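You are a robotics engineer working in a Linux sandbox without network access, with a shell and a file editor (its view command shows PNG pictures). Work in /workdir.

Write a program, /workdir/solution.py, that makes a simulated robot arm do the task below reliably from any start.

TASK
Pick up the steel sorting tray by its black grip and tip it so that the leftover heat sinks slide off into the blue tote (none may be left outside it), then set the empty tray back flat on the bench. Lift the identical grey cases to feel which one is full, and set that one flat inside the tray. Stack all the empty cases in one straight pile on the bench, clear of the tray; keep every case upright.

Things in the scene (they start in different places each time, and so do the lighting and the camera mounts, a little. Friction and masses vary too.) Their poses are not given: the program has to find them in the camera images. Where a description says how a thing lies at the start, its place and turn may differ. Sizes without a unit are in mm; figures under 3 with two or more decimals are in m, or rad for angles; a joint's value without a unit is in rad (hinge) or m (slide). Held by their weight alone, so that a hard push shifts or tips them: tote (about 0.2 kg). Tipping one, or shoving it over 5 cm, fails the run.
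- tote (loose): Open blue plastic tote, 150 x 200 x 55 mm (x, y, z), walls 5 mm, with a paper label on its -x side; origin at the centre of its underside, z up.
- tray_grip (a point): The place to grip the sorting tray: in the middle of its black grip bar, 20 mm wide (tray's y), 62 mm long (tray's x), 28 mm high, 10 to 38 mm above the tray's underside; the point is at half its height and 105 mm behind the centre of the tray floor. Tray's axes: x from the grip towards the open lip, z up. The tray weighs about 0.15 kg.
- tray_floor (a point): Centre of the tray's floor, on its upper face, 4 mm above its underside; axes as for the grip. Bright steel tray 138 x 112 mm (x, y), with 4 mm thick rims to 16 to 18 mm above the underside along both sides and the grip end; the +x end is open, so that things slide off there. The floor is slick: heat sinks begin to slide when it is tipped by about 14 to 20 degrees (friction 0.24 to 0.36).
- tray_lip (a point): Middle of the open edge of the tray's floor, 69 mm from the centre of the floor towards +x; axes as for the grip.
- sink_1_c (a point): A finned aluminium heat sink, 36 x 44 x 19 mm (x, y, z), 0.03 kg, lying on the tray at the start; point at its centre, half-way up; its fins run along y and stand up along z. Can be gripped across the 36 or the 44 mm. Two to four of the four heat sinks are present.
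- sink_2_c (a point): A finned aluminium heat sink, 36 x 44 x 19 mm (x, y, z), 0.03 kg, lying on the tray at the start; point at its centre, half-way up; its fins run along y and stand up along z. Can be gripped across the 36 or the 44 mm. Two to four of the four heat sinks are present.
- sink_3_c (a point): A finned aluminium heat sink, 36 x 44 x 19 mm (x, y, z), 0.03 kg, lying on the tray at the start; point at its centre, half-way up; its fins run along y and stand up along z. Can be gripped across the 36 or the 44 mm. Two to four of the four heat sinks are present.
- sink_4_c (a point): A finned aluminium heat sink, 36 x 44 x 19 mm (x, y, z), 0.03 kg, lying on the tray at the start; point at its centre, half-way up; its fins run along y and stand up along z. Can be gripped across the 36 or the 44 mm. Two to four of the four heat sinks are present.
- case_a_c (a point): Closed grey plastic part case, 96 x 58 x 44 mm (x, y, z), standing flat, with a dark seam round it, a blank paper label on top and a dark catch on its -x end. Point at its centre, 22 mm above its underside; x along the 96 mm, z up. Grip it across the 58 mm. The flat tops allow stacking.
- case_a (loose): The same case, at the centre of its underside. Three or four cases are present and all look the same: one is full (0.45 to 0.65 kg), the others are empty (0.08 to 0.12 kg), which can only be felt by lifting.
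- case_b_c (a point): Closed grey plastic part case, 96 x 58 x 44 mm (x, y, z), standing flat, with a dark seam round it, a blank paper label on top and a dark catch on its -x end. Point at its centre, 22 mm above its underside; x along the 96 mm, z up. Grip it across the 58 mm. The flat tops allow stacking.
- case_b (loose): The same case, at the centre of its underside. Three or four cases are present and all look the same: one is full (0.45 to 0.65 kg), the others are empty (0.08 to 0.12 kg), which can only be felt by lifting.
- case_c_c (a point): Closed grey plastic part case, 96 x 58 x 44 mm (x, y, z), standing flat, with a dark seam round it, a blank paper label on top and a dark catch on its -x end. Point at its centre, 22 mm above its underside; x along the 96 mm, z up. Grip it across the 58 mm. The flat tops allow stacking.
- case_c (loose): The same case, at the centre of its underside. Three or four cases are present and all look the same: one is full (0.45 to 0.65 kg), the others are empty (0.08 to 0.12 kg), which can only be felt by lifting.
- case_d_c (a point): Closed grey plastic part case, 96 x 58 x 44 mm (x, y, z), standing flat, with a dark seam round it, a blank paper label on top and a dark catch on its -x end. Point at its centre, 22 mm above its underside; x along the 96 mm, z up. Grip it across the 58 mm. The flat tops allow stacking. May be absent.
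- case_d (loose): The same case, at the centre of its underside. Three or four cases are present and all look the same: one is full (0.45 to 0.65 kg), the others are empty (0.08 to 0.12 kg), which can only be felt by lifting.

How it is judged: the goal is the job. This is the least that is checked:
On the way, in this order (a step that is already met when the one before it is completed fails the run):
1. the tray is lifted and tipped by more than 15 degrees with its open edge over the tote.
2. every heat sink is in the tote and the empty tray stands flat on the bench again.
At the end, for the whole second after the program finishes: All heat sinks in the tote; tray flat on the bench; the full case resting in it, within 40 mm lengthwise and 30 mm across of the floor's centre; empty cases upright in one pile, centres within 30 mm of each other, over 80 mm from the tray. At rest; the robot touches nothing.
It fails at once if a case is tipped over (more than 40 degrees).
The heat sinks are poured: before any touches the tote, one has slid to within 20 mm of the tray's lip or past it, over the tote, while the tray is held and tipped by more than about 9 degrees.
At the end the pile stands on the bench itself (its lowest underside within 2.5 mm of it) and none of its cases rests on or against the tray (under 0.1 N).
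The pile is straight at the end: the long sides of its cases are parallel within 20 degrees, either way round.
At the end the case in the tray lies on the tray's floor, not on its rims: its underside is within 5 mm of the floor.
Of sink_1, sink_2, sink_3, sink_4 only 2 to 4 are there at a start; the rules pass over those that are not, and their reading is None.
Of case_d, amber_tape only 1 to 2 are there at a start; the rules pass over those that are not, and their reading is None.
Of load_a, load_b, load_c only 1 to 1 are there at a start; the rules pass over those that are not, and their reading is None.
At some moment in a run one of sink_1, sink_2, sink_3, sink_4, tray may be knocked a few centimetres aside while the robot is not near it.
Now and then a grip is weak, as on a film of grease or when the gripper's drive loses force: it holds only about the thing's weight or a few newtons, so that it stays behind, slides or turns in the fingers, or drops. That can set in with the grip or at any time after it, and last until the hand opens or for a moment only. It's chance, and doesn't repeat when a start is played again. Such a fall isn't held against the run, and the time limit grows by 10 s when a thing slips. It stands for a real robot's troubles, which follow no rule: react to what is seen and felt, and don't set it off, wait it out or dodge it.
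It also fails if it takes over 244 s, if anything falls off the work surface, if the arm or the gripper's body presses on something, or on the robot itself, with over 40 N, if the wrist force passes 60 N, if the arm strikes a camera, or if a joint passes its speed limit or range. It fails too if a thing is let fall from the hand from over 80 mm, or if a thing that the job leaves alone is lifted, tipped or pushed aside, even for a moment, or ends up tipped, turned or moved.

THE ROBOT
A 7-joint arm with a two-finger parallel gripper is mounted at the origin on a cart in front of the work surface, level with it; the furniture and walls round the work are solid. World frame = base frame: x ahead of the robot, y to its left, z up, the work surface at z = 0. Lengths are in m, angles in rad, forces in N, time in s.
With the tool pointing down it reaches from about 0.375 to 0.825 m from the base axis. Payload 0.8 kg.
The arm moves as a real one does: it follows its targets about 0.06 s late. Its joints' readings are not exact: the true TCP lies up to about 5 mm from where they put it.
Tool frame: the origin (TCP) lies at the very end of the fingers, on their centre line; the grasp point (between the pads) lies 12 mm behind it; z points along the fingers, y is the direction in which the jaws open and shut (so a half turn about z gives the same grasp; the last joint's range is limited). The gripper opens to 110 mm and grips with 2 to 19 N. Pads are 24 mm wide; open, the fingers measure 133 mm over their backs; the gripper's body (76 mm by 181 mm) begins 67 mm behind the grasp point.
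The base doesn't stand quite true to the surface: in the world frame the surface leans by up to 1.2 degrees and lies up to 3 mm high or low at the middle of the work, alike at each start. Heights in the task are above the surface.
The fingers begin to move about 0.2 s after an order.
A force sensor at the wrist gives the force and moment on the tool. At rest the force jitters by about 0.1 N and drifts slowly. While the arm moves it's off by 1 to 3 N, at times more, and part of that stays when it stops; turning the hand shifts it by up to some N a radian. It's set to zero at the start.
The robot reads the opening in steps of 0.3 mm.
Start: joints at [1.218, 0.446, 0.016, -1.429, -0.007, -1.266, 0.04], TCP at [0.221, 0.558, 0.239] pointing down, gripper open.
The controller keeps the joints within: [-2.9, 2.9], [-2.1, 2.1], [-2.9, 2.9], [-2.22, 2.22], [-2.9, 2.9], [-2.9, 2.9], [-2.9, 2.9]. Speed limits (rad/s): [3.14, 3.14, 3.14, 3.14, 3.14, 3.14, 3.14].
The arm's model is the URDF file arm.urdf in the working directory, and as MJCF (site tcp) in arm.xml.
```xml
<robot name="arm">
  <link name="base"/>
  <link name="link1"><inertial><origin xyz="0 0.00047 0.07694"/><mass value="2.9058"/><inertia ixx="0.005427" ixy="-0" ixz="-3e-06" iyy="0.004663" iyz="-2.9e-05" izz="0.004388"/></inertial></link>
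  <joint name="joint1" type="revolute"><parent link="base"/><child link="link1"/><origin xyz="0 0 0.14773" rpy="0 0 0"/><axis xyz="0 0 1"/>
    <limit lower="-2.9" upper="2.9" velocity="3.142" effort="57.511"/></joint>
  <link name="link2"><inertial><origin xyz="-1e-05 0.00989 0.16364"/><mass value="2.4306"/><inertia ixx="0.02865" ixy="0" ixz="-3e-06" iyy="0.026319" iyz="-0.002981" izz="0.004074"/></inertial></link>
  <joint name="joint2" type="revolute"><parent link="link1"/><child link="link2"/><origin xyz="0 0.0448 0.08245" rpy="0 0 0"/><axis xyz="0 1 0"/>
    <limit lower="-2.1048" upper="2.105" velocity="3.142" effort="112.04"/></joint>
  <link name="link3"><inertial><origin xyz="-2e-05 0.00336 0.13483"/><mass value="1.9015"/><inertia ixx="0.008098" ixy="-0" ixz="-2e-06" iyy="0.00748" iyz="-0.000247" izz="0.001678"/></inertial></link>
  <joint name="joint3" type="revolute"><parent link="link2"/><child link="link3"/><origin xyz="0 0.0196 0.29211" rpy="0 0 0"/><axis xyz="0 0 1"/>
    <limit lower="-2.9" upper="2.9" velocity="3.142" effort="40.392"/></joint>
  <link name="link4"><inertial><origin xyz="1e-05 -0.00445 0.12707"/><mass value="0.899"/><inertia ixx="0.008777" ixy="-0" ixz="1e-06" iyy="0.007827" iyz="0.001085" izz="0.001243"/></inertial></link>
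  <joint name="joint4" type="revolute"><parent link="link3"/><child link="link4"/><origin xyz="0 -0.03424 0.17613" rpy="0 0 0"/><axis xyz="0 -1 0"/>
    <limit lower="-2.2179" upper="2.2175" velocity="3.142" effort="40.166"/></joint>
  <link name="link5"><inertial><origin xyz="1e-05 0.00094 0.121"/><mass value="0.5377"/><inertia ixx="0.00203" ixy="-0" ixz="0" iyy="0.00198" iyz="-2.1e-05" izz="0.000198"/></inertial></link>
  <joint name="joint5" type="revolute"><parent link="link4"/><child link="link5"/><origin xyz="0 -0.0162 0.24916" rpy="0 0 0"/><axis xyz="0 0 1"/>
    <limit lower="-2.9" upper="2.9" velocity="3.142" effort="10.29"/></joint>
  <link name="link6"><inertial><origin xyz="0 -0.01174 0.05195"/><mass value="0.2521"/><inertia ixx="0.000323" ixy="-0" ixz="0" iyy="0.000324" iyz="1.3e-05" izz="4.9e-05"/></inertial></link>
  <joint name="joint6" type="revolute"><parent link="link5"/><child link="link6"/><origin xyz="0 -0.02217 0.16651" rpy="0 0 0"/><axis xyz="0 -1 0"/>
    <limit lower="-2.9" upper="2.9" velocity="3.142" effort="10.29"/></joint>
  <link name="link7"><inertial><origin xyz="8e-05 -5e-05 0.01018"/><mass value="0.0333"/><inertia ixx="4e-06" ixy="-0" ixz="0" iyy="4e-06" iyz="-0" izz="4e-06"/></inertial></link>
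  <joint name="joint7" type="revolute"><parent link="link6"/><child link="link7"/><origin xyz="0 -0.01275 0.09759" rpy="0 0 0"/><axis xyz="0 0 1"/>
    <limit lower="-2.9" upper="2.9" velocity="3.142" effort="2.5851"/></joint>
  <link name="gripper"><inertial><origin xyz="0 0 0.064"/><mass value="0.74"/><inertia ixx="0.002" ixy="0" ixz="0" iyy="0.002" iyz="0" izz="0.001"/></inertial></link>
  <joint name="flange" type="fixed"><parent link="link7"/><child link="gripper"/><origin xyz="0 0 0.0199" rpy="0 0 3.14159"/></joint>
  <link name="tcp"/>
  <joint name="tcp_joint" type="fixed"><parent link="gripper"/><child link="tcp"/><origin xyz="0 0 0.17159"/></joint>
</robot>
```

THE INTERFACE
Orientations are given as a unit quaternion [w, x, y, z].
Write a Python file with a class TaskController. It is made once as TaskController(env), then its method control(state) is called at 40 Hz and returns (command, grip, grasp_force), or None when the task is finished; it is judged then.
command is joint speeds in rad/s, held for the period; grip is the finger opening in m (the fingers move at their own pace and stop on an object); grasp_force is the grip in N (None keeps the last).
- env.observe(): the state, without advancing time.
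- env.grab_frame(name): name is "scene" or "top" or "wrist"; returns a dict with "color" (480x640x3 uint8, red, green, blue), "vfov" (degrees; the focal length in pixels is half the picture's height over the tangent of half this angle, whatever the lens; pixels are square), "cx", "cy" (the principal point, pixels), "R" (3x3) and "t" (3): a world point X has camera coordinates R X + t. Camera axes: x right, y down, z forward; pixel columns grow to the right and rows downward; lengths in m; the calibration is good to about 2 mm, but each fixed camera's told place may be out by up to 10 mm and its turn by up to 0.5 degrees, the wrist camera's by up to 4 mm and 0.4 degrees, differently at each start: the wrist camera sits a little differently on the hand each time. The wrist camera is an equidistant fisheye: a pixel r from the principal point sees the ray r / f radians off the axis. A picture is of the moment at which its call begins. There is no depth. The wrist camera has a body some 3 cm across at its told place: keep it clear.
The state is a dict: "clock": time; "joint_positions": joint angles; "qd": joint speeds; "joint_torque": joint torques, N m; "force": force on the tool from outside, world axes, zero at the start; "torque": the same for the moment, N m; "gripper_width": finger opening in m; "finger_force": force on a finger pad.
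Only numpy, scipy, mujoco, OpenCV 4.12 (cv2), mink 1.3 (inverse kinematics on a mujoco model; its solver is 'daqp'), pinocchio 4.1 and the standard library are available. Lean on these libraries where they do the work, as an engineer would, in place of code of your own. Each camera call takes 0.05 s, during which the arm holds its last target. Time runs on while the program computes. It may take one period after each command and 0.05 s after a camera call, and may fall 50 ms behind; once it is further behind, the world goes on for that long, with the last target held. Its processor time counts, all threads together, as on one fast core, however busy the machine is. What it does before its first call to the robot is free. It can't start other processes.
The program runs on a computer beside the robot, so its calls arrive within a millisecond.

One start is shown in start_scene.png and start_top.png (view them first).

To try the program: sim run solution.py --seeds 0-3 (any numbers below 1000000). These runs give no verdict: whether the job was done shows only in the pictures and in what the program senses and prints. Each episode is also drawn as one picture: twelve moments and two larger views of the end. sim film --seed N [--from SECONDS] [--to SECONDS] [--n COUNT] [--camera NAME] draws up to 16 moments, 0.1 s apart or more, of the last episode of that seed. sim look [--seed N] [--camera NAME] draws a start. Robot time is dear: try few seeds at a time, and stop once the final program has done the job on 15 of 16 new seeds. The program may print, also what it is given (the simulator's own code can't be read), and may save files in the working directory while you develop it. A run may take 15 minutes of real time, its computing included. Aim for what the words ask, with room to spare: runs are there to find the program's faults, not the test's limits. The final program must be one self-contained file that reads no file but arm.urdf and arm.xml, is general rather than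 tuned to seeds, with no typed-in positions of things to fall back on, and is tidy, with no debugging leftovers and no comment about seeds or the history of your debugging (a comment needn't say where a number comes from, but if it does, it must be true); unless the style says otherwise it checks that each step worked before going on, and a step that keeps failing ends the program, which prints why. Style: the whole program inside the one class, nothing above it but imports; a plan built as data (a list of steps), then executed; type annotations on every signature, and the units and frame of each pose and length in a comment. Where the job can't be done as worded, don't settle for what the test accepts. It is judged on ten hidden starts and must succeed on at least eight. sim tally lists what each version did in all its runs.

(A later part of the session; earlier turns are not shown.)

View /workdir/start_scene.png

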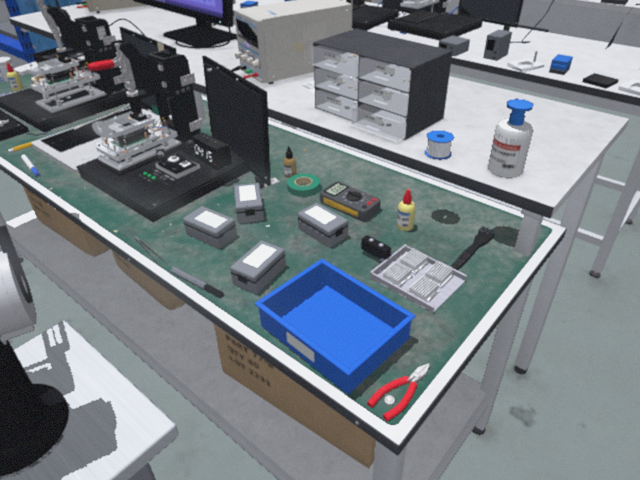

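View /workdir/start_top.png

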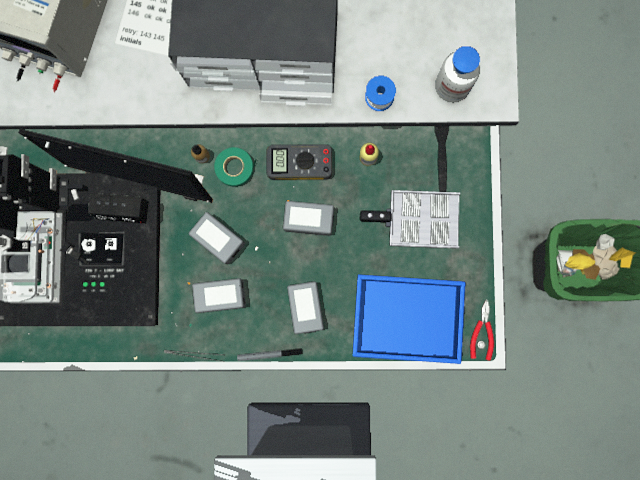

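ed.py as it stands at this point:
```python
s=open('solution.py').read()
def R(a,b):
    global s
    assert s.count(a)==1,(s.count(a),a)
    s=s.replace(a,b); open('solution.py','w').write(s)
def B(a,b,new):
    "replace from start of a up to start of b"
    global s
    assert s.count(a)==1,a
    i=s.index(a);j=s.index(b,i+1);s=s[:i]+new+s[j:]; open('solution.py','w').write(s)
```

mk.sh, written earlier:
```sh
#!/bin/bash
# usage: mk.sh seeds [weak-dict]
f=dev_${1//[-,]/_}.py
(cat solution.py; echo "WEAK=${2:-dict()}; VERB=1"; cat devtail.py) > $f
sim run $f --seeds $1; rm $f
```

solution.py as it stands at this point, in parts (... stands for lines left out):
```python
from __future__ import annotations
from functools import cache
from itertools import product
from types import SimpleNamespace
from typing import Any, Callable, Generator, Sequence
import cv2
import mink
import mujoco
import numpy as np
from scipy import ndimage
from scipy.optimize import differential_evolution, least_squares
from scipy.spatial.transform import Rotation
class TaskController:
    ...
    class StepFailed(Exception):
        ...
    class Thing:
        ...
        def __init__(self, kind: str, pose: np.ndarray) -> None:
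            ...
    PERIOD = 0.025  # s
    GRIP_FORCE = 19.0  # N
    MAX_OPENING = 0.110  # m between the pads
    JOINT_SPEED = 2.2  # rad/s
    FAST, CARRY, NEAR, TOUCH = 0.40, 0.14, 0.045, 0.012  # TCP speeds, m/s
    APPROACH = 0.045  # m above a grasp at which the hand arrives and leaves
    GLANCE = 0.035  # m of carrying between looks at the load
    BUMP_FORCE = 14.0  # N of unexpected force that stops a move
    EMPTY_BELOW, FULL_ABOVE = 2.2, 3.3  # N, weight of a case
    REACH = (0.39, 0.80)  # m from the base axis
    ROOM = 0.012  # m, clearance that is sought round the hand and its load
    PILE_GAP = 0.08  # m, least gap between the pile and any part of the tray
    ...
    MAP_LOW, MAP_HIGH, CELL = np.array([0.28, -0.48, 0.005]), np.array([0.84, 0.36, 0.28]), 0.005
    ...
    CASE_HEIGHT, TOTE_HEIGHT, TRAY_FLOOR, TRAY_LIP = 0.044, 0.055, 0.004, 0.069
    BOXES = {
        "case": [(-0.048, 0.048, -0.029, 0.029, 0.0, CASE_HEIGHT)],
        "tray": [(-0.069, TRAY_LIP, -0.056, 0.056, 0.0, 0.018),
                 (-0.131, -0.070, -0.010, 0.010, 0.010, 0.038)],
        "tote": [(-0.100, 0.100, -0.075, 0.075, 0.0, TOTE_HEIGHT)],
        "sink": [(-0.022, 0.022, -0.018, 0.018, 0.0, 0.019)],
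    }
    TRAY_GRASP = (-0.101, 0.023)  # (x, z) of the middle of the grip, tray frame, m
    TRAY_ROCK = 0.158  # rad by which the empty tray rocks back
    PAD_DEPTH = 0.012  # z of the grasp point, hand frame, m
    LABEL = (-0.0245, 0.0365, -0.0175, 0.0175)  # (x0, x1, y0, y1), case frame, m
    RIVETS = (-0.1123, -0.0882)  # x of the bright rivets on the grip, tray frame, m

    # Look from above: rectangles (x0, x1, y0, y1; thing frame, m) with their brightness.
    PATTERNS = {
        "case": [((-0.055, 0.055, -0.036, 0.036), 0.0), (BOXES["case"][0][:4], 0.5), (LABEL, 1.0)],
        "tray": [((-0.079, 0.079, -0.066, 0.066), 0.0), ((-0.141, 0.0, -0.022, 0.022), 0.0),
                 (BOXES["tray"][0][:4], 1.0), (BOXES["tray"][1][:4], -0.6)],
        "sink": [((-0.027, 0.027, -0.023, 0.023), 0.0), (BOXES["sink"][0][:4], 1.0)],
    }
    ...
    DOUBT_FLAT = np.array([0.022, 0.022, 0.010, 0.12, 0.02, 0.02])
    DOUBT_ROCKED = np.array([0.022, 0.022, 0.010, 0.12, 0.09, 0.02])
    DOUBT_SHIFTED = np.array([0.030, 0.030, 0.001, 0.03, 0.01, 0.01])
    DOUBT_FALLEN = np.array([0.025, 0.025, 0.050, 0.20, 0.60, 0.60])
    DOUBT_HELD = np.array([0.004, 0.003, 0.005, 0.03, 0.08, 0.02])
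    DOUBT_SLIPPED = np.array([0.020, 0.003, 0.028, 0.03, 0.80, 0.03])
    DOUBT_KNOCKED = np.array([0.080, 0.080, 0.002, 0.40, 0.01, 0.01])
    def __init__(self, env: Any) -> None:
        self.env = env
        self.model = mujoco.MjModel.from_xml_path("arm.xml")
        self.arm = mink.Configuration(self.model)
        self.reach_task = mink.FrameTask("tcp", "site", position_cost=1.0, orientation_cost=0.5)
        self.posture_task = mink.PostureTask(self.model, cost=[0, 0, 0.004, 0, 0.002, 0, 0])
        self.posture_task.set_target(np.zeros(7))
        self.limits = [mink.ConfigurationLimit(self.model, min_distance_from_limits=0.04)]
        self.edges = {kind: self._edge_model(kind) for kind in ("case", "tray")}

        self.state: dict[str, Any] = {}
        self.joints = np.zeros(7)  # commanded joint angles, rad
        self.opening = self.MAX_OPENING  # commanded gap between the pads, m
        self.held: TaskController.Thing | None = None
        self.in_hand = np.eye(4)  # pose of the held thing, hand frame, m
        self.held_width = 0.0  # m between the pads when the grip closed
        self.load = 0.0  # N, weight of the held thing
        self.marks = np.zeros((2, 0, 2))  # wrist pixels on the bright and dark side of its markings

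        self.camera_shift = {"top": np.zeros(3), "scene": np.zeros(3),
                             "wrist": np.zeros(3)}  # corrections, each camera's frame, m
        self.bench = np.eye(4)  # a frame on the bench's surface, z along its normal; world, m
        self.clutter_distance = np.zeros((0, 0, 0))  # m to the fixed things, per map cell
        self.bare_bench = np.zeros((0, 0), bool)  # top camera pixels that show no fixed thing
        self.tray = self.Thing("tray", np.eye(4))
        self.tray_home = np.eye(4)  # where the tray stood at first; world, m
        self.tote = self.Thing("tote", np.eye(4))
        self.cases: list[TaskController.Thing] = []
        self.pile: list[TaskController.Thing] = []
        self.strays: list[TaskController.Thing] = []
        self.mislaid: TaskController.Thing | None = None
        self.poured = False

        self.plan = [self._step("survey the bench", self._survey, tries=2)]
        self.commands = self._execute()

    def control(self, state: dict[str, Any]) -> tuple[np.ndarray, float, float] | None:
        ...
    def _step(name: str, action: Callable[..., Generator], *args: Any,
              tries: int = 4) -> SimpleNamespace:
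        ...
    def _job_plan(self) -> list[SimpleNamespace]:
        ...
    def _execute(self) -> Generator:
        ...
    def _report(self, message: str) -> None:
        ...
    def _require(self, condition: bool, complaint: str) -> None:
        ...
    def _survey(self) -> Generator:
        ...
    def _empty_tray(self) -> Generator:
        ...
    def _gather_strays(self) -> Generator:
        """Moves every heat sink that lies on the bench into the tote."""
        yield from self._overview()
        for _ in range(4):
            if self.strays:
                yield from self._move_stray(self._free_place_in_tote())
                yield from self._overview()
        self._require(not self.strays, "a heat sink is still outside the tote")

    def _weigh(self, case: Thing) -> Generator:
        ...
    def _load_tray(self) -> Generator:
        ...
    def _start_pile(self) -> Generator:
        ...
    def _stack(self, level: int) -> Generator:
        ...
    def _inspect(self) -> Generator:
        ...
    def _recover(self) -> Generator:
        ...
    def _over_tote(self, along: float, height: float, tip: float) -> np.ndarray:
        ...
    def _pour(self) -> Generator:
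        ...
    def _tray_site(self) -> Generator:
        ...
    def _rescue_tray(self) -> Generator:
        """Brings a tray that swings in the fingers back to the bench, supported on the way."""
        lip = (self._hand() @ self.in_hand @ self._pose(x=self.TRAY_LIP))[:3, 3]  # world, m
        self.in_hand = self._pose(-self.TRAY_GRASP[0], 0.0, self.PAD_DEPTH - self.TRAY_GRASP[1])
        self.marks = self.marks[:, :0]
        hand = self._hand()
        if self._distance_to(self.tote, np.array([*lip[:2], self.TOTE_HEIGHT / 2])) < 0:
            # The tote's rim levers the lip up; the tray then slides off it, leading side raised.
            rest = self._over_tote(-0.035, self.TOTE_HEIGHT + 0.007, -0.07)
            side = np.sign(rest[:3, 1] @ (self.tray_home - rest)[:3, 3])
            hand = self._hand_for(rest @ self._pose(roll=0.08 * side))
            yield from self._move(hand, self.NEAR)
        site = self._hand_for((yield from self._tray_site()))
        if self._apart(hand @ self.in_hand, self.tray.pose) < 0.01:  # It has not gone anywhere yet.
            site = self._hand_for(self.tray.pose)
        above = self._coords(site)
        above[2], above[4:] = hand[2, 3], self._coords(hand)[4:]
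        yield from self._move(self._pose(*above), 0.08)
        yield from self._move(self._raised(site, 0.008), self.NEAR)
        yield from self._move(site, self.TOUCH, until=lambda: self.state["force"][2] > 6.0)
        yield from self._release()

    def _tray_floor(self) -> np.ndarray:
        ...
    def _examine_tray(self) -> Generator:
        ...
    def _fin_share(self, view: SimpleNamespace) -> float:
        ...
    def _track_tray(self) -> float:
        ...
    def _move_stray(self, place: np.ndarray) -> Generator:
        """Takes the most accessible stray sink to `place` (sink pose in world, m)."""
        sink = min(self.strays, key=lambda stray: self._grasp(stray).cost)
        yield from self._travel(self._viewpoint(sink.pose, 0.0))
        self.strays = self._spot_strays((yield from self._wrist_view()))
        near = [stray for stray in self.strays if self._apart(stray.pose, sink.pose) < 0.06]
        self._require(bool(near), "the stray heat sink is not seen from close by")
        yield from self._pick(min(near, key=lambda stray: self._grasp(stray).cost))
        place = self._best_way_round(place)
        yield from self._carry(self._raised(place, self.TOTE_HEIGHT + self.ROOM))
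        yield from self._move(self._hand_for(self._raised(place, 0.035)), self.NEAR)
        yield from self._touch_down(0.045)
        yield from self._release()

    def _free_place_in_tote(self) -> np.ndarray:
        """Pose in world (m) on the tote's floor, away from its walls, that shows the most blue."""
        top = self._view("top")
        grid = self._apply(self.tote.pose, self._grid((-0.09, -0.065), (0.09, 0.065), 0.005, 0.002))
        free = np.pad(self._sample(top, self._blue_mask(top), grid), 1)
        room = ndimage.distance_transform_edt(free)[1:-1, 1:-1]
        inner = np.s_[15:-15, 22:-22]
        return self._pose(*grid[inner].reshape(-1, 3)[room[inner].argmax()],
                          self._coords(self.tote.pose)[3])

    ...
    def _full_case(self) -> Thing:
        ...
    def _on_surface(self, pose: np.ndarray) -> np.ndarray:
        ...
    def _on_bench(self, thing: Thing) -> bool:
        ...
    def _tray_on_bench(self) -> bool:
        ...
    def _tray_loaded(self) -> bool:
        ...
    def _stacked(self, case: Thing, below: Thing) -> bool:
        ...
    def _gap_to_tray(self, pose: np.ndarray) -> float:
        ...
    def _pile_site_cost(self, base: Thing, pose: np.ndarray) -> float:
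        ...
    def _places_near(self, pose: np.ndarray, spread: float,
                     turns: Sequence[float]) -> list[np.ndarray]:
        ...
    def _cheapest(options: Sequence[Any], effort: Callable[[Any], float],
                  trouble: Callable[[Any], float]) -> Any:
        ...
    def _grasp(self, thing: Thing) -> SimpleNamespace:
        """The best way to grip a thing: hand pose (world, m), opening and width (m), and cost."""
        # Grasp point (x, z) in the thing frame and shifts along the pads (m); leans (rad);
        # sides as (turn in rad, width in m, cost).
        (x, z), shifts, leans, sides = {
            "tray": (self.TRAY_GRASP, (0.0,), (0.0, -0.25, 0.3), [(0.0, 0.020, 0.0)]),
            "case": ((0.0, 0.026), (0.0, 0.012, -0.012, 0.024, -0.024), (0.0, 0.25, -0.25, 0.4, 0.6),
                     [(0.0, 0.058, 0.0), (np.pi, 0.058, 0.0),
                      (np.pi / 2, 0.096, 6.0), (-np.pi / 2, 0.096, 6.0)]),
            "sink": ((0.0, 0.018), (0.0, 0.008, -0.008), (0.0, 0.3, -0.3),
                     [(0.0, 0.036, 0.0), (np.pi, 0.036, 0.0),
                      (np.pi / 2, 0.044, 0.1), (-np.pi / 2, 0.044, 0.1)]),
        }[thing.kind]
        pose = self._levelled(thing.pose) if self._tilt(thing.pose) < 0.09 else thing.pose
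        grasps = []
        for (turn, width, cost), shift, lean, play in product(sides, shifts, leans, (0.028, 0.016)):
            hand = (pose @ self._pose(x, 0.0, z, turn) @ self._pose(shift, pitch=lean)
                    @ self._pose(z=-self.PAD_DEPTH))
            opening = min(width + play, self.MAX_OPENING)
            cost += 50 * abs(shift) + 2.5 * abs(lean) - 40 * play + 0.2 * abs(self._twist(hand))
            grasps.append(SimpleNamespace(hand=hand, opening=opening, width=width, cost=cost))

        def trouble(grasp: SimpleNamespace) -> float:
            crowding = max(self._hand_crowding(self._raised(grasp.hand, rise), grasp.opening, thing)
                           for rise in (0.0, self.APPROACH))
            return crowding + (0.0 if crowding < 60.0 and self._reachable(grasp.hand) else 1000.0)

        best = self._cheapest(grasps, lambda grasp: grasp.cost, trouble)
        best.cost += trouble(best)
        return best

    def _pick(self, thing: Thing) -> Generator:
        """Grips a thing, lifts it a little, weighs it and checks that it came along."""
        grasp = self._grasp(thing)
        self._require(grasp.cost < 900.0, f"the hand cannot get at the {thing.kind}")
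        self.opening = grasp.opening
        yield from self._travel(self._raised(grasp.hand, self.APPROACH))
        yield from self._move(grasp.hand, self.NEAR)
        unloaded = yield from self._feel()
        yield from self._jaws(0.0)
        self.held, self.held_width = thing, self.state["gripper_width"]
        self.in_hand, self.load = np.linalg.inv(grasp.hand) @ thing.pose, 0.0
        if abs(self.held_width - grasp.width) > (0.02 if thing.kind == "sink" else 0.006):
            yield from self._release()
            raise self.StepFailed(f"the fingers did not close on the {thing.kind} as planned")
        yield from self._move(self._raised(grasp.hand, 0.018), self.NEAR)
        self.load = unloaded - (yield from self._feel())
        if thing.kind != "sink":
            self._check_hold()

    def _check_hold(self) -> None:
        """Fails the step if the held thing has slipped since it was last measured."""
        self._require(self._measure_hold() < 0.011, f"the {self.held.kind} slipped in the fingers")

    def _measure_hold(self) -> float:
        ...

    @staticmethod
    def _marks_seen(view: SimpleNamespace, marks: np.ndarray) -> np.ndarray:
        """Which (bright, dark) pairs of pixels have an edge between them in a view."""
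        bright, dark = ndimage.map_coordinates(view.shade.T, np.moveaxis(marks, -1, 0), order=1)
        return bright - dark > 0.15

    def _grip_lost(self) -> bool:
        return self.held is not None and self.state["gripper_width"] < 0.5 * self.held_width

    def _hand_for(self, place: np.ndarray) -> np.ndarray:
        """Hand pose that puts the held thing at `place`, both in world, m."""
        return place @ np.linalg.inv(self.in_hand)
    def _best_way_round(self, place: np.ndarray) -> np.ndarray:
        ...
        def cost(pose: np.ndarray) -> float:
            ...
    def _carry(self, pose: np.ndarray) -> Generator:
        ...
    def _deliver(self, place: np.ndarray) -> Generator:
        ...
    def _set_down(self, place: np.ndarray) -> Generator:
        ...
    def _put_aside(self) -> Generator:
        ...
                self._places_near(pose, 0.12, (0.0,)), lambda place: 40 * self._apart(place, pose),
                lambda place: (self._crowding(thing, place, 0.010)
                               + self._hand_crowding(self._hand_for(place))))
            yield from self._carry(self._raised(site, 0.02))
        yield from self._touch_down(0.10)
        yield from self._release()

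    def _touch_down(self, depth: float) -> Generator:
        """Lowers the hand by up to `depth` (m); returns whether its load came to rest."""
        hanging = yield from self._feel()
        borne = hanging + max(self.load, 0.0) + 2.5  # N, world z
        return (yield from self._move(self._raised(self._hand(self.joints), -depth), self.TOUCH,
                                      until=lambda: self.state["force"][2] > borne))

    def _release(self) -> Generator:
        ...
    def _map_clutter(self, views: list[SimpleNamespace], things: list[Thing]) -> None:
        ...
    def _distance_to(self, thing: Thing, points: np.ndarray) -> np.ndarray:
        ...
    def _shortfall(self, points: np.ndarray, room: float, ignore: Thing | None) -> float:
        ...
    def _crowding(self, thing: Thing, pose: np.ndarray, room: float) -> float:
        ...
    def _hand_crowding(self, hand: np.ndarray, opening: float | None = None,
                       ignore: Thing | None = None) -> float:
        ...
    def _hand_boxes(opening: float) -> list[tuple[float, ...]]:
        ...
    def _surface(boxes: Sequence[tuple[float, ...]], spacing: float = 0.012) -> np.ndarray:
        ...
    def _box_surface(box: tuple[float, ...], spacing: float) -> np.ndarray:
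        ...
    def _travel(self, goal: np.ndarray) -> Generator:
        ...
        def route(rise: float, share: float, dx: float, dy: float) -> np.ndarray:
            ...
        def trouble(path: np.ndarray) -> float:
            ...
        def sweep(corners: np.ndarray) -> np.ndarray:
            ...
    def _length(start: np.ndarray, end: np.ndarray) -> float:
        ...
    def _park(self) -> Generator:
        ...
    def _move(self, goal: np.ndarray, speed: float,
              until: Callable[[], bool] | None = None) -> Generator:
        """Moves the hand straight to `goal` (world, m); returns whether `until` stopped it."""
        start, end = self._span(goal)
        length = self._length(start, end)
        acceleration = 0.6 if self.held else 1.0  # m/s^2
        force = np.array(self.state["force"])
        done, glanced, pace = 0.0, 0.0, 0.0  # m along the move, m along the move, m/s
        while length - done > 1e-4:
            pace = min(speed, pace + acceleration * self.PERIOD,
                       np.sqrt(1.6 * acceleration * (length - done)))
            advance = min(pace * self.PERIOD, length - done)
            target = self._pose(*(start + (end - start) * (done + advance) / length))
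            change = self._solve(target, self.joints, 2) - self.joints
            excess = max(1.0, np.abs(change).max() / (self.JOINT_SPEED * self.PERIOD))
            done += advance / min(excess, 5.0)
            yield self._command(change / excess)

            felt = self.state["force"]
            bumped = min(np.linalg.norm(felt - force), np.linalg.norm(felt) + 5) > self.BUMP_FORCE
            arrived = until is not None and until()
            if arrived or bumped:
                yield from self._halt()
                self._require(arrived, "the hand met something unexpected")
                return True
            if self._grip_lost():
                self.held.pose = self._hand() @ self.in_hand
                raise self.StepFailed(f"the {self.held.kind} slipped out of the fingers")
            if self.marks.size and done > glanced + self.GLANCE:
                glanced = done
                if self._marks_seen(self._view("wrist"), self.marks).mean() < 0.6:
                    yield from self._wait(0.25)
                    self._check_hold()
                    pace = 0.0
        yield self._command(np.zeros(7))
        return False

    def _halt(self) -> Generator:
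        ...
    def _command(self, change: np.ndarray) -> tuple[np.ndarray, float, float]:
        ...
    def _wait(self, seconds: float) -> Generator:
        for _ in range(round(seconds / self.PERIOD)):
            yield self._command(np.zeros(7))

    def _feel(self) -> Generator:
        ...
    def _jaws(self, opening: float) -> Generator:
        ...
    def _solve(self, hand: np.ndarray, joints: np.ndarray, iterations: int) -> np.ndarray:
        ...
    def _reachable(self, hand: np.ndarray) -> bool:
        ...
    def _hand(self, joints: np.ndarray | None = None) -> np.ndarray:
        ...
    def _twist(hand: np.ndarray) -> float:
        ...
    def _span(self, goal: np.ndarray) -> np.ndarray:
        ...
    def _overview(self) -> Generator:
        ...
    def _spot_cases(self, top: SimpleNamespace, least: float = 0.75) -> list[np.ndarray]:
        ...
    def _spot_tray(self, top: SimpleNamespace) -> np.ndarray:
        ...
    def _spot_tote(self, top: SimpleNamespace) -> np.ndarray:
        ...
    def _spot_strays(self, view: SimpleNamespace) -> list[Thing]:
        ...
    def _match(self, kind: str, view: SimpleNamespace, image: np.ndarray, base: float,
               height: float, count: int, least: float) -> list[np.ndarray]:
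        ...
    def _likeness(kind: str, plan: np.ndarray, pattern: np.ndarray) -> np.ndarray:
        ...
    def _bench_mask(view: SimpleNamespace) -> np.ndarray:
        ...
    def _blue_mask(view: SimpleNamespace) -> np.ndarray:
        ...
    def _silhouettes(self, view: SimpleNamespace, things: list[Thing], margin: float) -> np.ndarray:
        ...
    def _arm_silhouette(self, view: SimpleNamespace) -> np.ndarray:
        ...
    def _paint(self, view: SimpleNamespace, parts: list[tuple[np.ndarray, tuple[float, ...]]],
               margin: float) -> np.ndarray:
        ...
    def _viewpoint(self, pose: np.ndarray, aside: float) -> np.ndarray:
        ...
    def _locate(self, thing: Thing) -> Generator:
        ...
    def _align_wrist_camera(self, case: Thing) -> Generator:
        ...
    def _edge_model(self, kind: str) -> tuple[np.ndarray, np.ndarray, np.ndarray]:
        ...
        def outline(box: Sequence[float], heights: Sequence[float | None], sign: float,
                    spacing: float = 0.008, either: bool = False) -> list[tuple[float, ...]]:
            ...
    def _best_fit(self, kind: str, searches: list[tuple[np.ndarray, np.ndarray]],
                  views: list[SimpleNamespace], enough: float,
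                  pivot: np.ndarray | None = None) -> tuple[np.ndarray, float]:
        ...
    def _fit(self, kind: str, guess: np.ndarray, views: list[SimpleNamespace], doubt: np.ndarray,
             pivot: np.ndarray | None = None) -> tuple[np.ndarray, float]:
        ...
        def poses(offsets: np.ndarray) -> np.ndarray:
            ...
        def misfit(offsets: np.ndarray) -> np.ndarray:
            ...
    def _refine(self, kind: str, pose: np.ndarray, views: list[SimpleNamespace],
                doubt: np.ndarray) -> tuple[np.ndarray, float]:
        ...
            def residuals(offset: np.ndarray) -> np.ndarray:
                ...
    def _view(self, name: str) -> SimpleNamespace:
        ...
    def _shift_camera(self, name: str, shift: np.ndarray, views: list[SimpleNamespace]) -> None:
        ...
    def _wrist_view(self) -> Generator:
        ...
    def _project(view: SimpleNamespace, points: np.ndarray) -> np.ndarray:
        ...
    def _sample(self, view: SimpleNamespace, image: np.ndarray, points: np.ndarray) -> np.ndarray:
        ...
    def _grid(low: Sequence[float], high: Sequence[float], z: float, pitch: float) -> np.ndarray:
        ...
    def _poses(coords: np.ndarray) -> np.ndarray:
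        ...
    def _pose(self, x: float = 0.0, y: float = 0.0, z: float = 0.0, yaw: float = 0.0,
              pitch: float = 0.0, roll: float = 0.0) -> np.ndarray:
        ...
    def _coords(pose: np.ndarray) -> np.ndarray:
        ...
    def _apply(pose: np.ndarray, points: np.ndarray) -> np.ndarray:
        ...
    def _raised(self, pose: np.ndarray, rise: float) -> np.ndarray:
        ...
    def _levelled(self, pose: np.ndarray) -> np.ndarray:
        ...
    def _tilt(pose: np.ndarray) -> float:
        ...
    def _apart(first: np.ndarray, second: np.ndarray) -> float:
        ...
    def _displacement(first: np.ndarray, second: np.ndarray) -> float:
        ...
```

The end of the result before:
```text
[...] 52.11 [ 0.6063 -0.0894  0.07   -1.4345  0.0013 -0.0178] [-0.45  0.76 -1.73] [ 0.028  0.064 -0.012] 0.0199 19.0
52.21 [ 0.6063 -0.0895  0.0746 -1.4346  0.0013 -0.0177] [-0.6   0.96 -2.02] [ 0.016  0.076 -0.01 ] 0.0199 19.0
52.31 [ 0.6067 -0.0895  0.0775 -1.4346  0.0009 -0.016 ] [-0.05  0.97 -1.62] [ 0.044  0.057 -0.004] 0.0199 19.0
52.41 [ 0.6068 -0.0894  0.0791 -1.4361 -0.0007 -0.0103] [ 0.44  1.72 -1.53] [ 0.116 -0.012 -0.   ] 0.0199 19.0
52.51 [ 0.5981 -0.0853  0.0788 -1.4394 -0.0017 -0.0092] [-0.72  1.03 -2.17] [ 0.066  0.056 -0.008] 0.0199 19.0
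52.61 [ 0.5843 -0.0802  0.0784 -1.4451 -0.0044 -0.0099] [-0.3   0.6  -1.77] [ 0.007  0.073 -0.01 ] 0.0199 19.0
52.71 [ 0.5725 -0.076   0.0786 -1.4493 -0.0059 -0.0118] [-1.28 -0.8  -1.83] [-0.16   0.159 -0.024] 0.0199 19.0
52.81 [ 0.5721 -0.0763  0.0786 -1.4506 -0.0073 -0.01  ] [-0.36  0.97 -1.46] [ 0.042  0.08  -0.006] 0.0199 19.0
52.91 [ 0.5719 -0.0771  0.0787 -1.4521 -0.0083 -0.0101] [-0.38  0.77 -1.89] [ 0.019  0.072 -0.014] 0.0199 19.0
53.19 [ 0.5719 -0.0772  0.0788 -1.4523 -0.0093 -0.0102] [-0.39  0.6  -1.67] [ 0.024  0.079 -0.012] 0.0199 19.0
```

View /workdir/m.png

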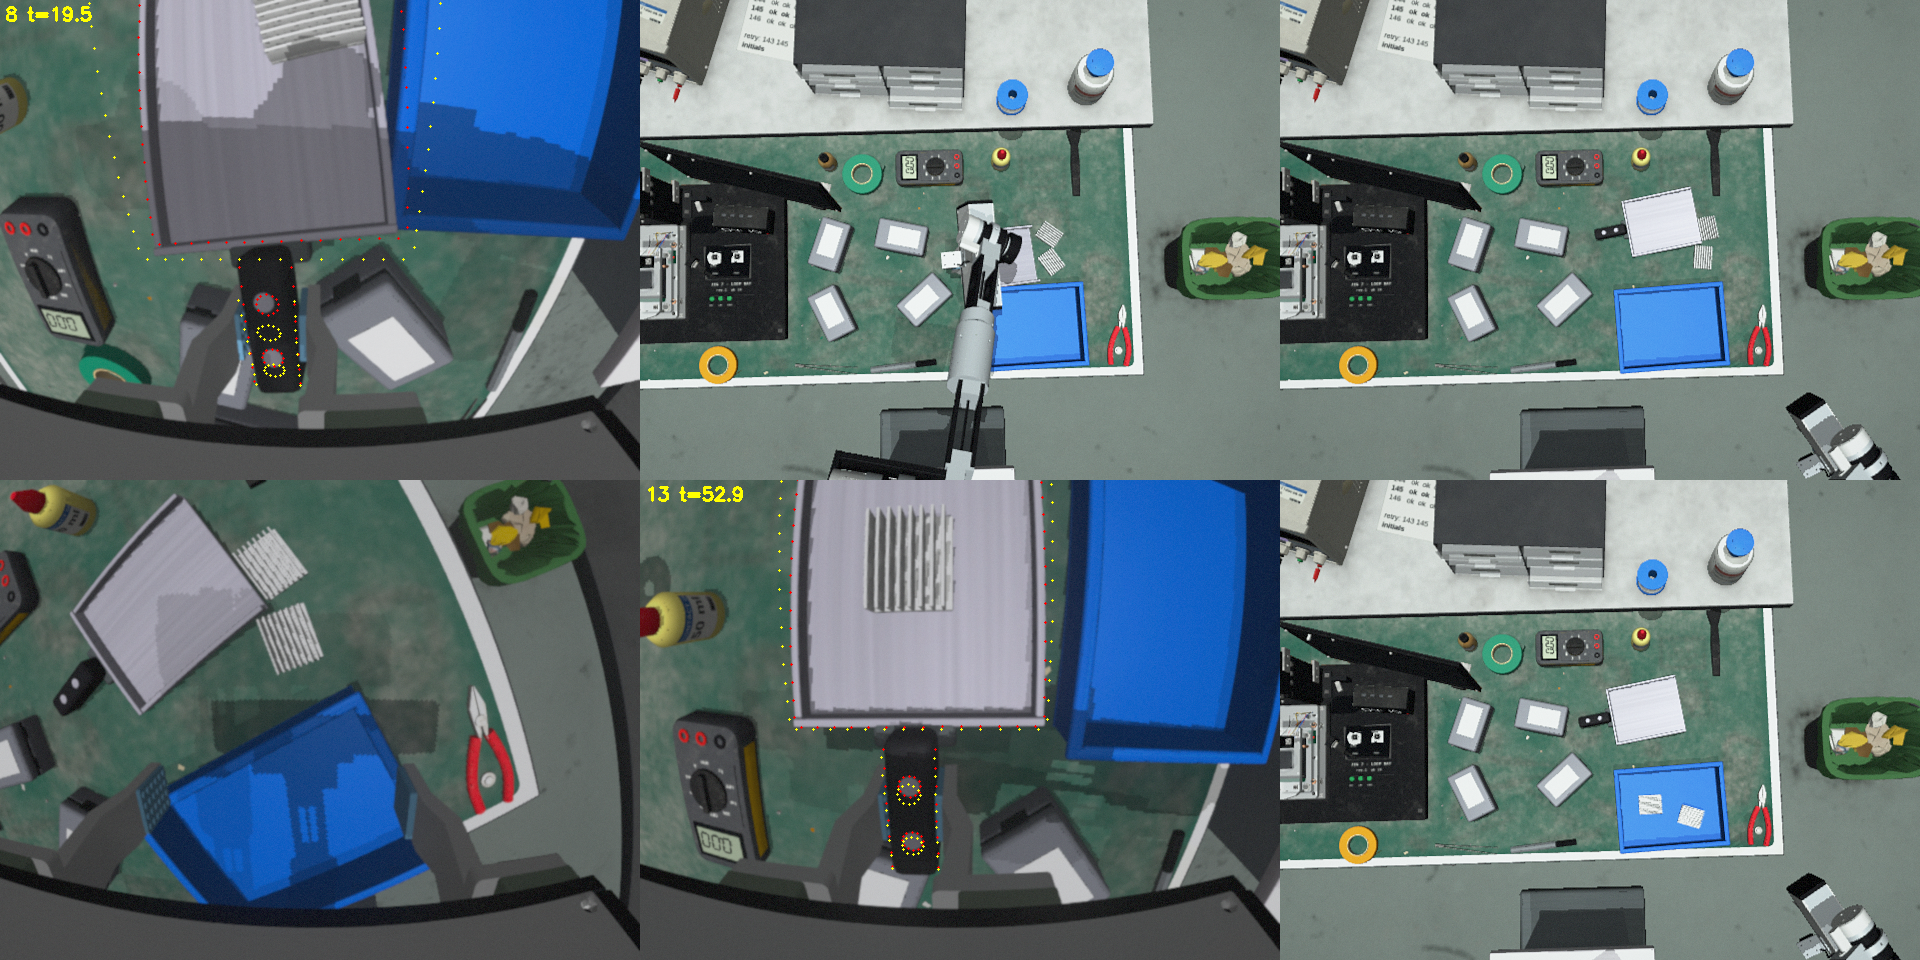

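```bash
cd /workdir; python - <<'E'
from ed import *
B('''            if self.marks.size and done > glanced''','''        yield self._command(np.zeros(7))
        return False''','''            if self.marks.size and (self._grip_weak() or done > glanced + self.GLANCE):
                glanced = done
                if self._grip_weak() or self._marks_seen(self._view("wrist"), self.marks).mean() < 0.6:
                    yield from self._wait(0.2)
                    self._check_hold()
                    pace = 0.0
''')
R('''slipped in the fingers")
''','''slipped in the fingers")
        self._require(not self._grip_weak(), f"the grip on the {self.held.kind} has lost its force")
''')
R("if the held thing has slipped since it was last measured.","if the grip is weak or its load has slipped since it was last measured.")
R('''    def _grip_lost''','''    def _grip_weak(self) -> bool:
        return self.state["finger_force"] < 0.6 * self.GRIP_FORCE

    def _grip_lost''')
B('''        yield from self._move(grasp.hand, self.NEAR)''','''        self.load = unloaded''','''        hand, firm = grasp.hand, self.state["force"][2] + 7.0  # N, world z
        if (yield from self._move(hand, self.NEAR, until=lambda: self.state["force"][2] > firm)):
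            hand = self._raised(self._hand(), 0.002)
            yield from self._move(hand, self.NEAR)
            self._require(hand[2, 3] < grasp.hand[2, 3] + 0.009, "a finger landed on something")
        unloaded = yield from self._feel()
        yield from self._jaws(0.0)
        self.held, self.held_width, self.load = thing, self.state["gripper_width"], 0.0
        self.in_hand = self.as_gripped = np.linalg.inv(hand) @ thing.pose
        if abs(self.held_width - grasp.width) > (0.027 if thing.kind == "sink" else 0.006):
            yield from self._release()
            raise self.StepFailed(f"the fingers did not close on the {thing.kind} as planned")
        yield from self._move(self._raised(hand, 0.018), self.NEAR)
''')
R('''        self.held_width = 0.0 ''','''        self.as_gripped = np.eye(4)  # the same at the moment the fingers closed
        self.held_width = 0.0 ''')
R('''        self.in_hand = self._pose(-self.TRAY_GRASP[0], 0.0, self.PAD_DEPTH - self.TRAY_GRASP[1])
        self.marks = self.marks[:, :0]''','''        self.in_hand, self.marks = self.as_gripped, self.marks[:, :0]''')
R("(-0.101, 0.023)","(-0.101, 0.025)")
R('"sink": ((0.0, 0.018)','"sink": ((0.0, 0.019)')
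R('''            cost += 50 * abs(shift) + 2.5 * abs(lean) - 40 * play + 0.2 * abs(self._twist(hand))''','''            cost += (50 * abs(shift) + (15.0 if thing is self.tray else 2.5) * self._tilt(hand)
                     - 40 * play + 0.2 * abs(self._twist(hand)))''')
B('''        for _ in range(4):
            if self.strays:''','''        self._require(not self.strays''','''        if self.strays:
            for _ in range(len(self.strays)):
                if self.strays:
                    yield from self._move_stray(self._free_place_in_tote())
            yield from self._overview()
''')
B('''        self.strays = self._spot_strays((yield''','''    def _free_place''','''        seen = self._spot_strays((yield from self._wrist_view()))
        near = [stray for stray in seen if self._apart(stray.pose, sink.pose) < 0.07]
        self._require(bool(near), "the stray heat sink is not seen from close by")
        self.strays = near + [far for far in self.strays if self._apart(far.pose, sink.pose) >= 0.07]
        sink = min(near, key=lambda stray: self._grasp(stray).cost)
        yield from self._pick(sink)
        self.strays.remove(sink)
        yield from self._carry(self._raised(self._best_way_round(place), 0.055))
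        yield from self._touch_down(0.065, 2 * self.TOUCH)
        yield from self._release()

''')
R("def _touch_down(self, depth: float)","def _touch_down(self, depth: float, speed: float = TOUCH)")
R("-depth), self.TOUCH,","-depth), speed,")
d=open('devtail.py').read()
d+='''    def _carry(s,p):
        n=s.npick['c']=s.npick.get('c',0)+1
        if f'c{n}' in WEAK: a,b,f,w=WEAK[f'c{n}']; s.weak=(s.state['clock']+a,s.state['clock']+b,f,w); s.P('INJECT',s.weak)
        yield from super()._carry(p)
'''
open('devtail.py','w').write(d)
E
./mk.sh 6 '{"c1":(2.7,3.3,19,.04)}' > o4 2>&1 & sleep 2; ./mk.sh 7 '{"c2":(2.2,2.8,19,.08),"c4":(2.2,2.8,19,.08)}' > o5 2>&1; wait; cat o4 o5;  for f in $(ls -t d/log_*|head -2); do echo $f; cut -c1-100 $f | grep -v hold| grep -A22 INJECT; done
```

```text
seed 6: ran (126.28 s, 11.03 s of it while the program computed)
  peaks (forces smoothed over 0.04 s; joint_speed as a share of its limit): {'wrist_N': 17.7, 'joint_speed': 0.7}
  printed:
    key 936637
    [ 10.4 s] found the tray, the tote and 4 cases
    [ 20.9 s] 'pour the heat sinks into the tote' failed: the tray slipped in the fingers
    [ 21.7 s] 'pour the heat sinks into the tote' failed: the hand met something unexpected
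    [ 38.4 s] 'pour the heat sinks into the tote' failed: the tray slipped in the fingers
    [ 71.5 s] the empty tray was set down flat, but has rocked back on to its grip
    [ 81.0 s] the case weighs 5.7 N: full
    [124.0 s] job done
seed 6 drawn, picture: /workdir/pics/film_12_6.png
1 run
seed 7: ran (113.45 s, 8.3 s of it while the program computed)
  peaks (forces smoothed over 0.04 s; joint_speed as a share of its limit): {'wrist_N': 7.11, 'joint_speed': 0.7}
  printed:
    key 855828
    [ 10.3 s] found the tray, the tote and 4 cases
    [ 28.3 s] 'pour the heat sinks into the tote' failed: the tray slipped in the fingers
    [ 29.6 s] 'pour the heat sinks into the tote' failed: the tray slipped out of the fingers
    [ 46.6 s] the case weighs 5.1 N: full
    [ 66.6 s] 'stack layer 2' failed: the case slipped in the fingers
    [111.2 s] job done
seed 7 drawn, picture: /workdir/pics/film_13_7.png
1 run
d/log_855828.txt
  25.7 INJECT (27.866699999999998, 28.4667, 19, 0.08)
  28.3 fit 11 tray [30] [ 0.6134 -0.1471  0.0408 -1.3162 -0.0555 -0.007 ] sup 0.25 d [-0.0019  0.001
  28.3 fit 12 tray [30] [ 0.6099 -0.1445  0.0296 -1.3166  0.0549 -0.0346] sup 0.24 d [-0.0053 -0.001
  28.3 fit 13 tray [30] [ 0.6138 -0.1477  0.0015 -1.3507 -0.1016 -0.0308] sup 0.75 d [-0.0013  0.002
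  28.3 ## 'pour the heat sinks into the tote' failed: the tray slipped in the fingers
  29.3 strays 31 []
  29.6 ## 'pour the heat sinks into the tote' failed: the tray slipped out of the fingers
  29.9 release tray [ 0.6142 -0.1476  0.0392 -1.3301 -0.0251 -0.0132] [-0.709  -0.4016 -0.3798]
  33.6 fit 14 tray [32] [ 0.6069 -0.1442  0.0391 -1.3517 -0.0253 -0.0127] sup 1.00 d [-0.005  -0.006
  35.9 fit 15 tray [33] [ 0.6129 -0.1466  0.0057 -1.3525 -0.157  -0.0309] sup 0.99 d [ 0.0043  0.006
  35.9 strays 32 []
  37.1 fit 16 tray [34] [ 0.6131 -0.1466  0.0051 -1.3534 -0.1507 -0.0336] sup 1.00 d [ 0.0006  0.000
  37.1 fins 0.02
  39.5 fit 17 tray [35] [ 0.6104 -0.1475  0.0052 -1.355  -0.1507 -0.0333] sup 1.00 d [ 0.0003 -0.002
  39.5 strays 35 []
  42.4 fit 18 case [36] [ 0.5796  0.056  -0.0065  3.0769 -0.0265  0.0056] sup 1.00 d [-0.0002  0.   
  42.4 pick case [ 0.     -0.      0.014  -3.1416 -0.0024 -0.0024] 0.08600000000000001 cost -1.0
  46.6 fit 19 case [37] [ 0.5802  0.0557  0.0137  3.0765 -0.0211  0.0188] sup 0.82 d [ 0.0001  0.000
  46.6 ## the case weighs 5.1 N: full
  50.1 fit 20 tray [46, 47] [ 0.6123 -0.1466  0.0045 -1.3526 -0.1507 -0.0324] sup 0.65 d [-0.0002 -0
  50.1 fit 21 tray [46, 47] [ 0.6124 -0.1465  0.0041 -1.3523 -0.1467 -0.0298] sup 0.64 d [-0.0003 -0
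  50.1 fit 22 tray [46, 47] [ 0.6125 -0.1465  0.004  -1.353  -0.1453 -0.0272] sup 0.64 d [-0.0004 -0
  50.1 fit 23 case [48] [ 0.6141 -0.1492  0.0488 -1.3552 -0.0046 -0.0184] sup 0.80 d [ 0.0004  0.   
--
  64.0 INJECT (66.1667, 66.7667, 19, 0.08)
  66.6 fit 29 case [63] [ 0.4475  0.1732  0.0513 -1.5515  0.0195 -0.0514] sup 0.59 d [ 0.0021 -0.001
  66.6 fit 30 case [63] [ 0.4507  0.175   0.0415 -1.5527  0.0181 -0.0453] sup 0.76 d [ 0.0004  0.002
  66.6 ## 'stack layer 2' failed: the case slipped in the fingers
  72.5 release case [ 0.4511  0.0556  0.0016 -1.5511 -0.0057 -0.0226] [-1.0772  0.2655  4.5633]
  76.6 fit 31 tray [64] [ 0.6106 -0.1483 -0.0057 -1.3612 -0.0004 -0.0307] sup 1.00 d [ 0.0004 -0.002
  80.5 fit 32 case [65] [ 0.4485  0.0592 -0.003  -1.5489 -0.0116 -0.02  ] sup 0.99 d [ 0.0008  0.001
  81.4 fit 33 case [65, 66] [ 0.4484  0.0591 -0.0021 -1.5458 -0.0172 -0.0192] sup 0.96 d [ 0.0009  0
  81.4 fit 34 case [65, 66] [ 0.4484  0.0591 -0.0021 -1.5458 -0.0172 -0.0192] sup 0.96 d [ 0.0009  0
  81.4 strays 64 []
  82.7 fit 35 case [67] [ 0.4483  0.0594 -0.003  -1.5497 -0.0069 -0.0238] sup 1.00 d [-0.0003 -0.000
  82.7 pick case [ 0.      0.      0.014   3.1416 -0.001   0.0009] 0.08600000000000001 cost -0.8
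  87.4 fit 36 case [68] [ 0.4491  0.0593  0.0167 -1.548  -0.0076 -0.0133] sup 0.77 d [ 0.0002 -0.   
  89.5 fit 37 case [73] [ 0.4485  0.1781  0.0604 -1.5525  0.0015 -0.0153] sup 0.80 d [-0.0006  0.000
  91.3 release case [ 0.449   0.1761  0.0416 -1.5532 -0.0051 -0.0211] [-0.8591 -0.2302  6.6995]
  94.1 fit 38 case [74] [ 0.4489  0.1764  0.0406 -1.5535  0.0011 -0.0208] sup 0.98 d [-0.0003 -0.000
  95.7 fit 39 case [75] [ 0.5904  0.1787 -0.0077  0.0234  0.0246  0.0017] sup 0.99 d [ 0.001   0.000
  95.7 pick case [-0.021   0.0001  0.0144  0.0019 -0.2499 -0.0078] 0.08600000000000001 cost 3.4
 100.1 fit 40 case [76] [ 0.5908  0.1793  0.0121  0.0216  0.0334 -0.0046] sup 0.88 d [-0.0003  0.000
 103.6 fit 41 case [85] [ 0.453   0.1771  0.1079  1.5878  0.006  -0.0023] sup 0.87 d [ 0.     -0.000
 105.6 release case [0.452  0.1768 0.085  1.5879 0.005  0.0186] [-0.6479 -0.4976  4.6222]
 108.4 fit 42 case [86] [0.4517 0.1768 0.0842 1.595  0.0094 0.0336] sup 1.00 d [-0.0001  0.0003 -0.0
 111.2 fit 43 tray [87] [ 0.6106 -0.1483 -0.0057 -1.3608 -0.0004 -0.0307] sup 1.00 d [ 0.0005 -0.002
d/log_936637.txt
  17.9 INJECT (20.5583, 21.1583, 19, 0.04)
  20.9 fit 7 tray [16] [ 0.4309 -0.1121  0.0647 -1.5492 -0.2244 -0.0044] sup 0.75 d [-0.0019 -0.0001
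  20.9 ## 'pour the heat sinks into the tote' failed: the tray slipped in the fingers
  21.7 ## 'pour the heat sinks into the tote' failed: the hand met something unexpected
  22.0 release tray [ 0.4328 -0.1039  0.0703 -1.5466 -0.057   0.0231] [-3.9303  0.1555 14.9506]
  25.5 fit 8 tray [17] [ 0.4216 -0.1081  0.0704 -1.526  -0.0581  0.0224] sup 1.00 d [ 0.0039 -0.0112
  27.6 fit 9 tray [18] [ 0.4176 -0.101   0.027  -1.5158 -0.1571  0.0143] sup 0.61 d [-0.0055 -0.0028
  28.6 fit 10 tray [18, 19] [ 0.4191 -0.0989  0.0323 -1.5422 -0.0135  0.0205] sup 0.53 d [-0.0071 -0
  28.6 fit 11 tray [18, 19] [ 0.4191 -0.0989  0.0323 -1.5422 -0.0135  0.0205] sup 0.53 d [-0.0071 -0
  28.6 fit 12 tray [18, 19] [ 0.4195 -0.0992  0.0332 -1.5452 -0.0197  0.0364] sup 0.54 d [-0.0067 -0
  28.6 fit 13 tray [18, 19] [ 0.423  -0.1079  0.0629 -1.5084 -0.2109 -0.0228] sup 0.96 d [ 0.0029  0
  28.6 strays 17 []
  31.2 fit 14 tray [20] [ 0.4174 -0.1006  0.0265 -1.5135 -0.1749 -0.0049] sup 0.52 d [-0.0058 -0.004
  32.3 fit 15 tray [20, 21] [ 0.4193 -0.0994  0.034  -1.5426 -0.0174  0.0201] sup 0.50 d [-0.0063 -0
  32.3 fit 16 tray [20, 21] [ 0.4193 -0.0994  0.034  -1.5426 -0.0174  0.0201] sup 0.50 d [-0.0063 -0
  32.3 fit 17 tray [20, 21] [ 0.4186 -0.0974  0.0306 -1.537  -0.0559  0.0274] sup 0.52 d [-0.0086 -0
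  32.3 fit 18 tray [20, 21] [ 0.423  -0.1079  0.0628 -1.509  -0.2081 -0.0231] sup 0.95 d [ 0.0031  0
  32.3 fins 1.0
  32.3 fins 1.0
  32.3 pick tray [-0.1045  0.      0.0135 -0.      0.3    -0.    ] 0.048 cost 0.6
  38.4 fit 19 tray [22] [ 0.4235 -0.1075  0.0741 -1.5079 -0.1552 -0.0154] sup 0.66 d [-0.0019 -0.000
  38.4 ## 'pour the heat sinks into the tote' failed: the tray slipped in the fingers
  39.8 strays 23 []
```

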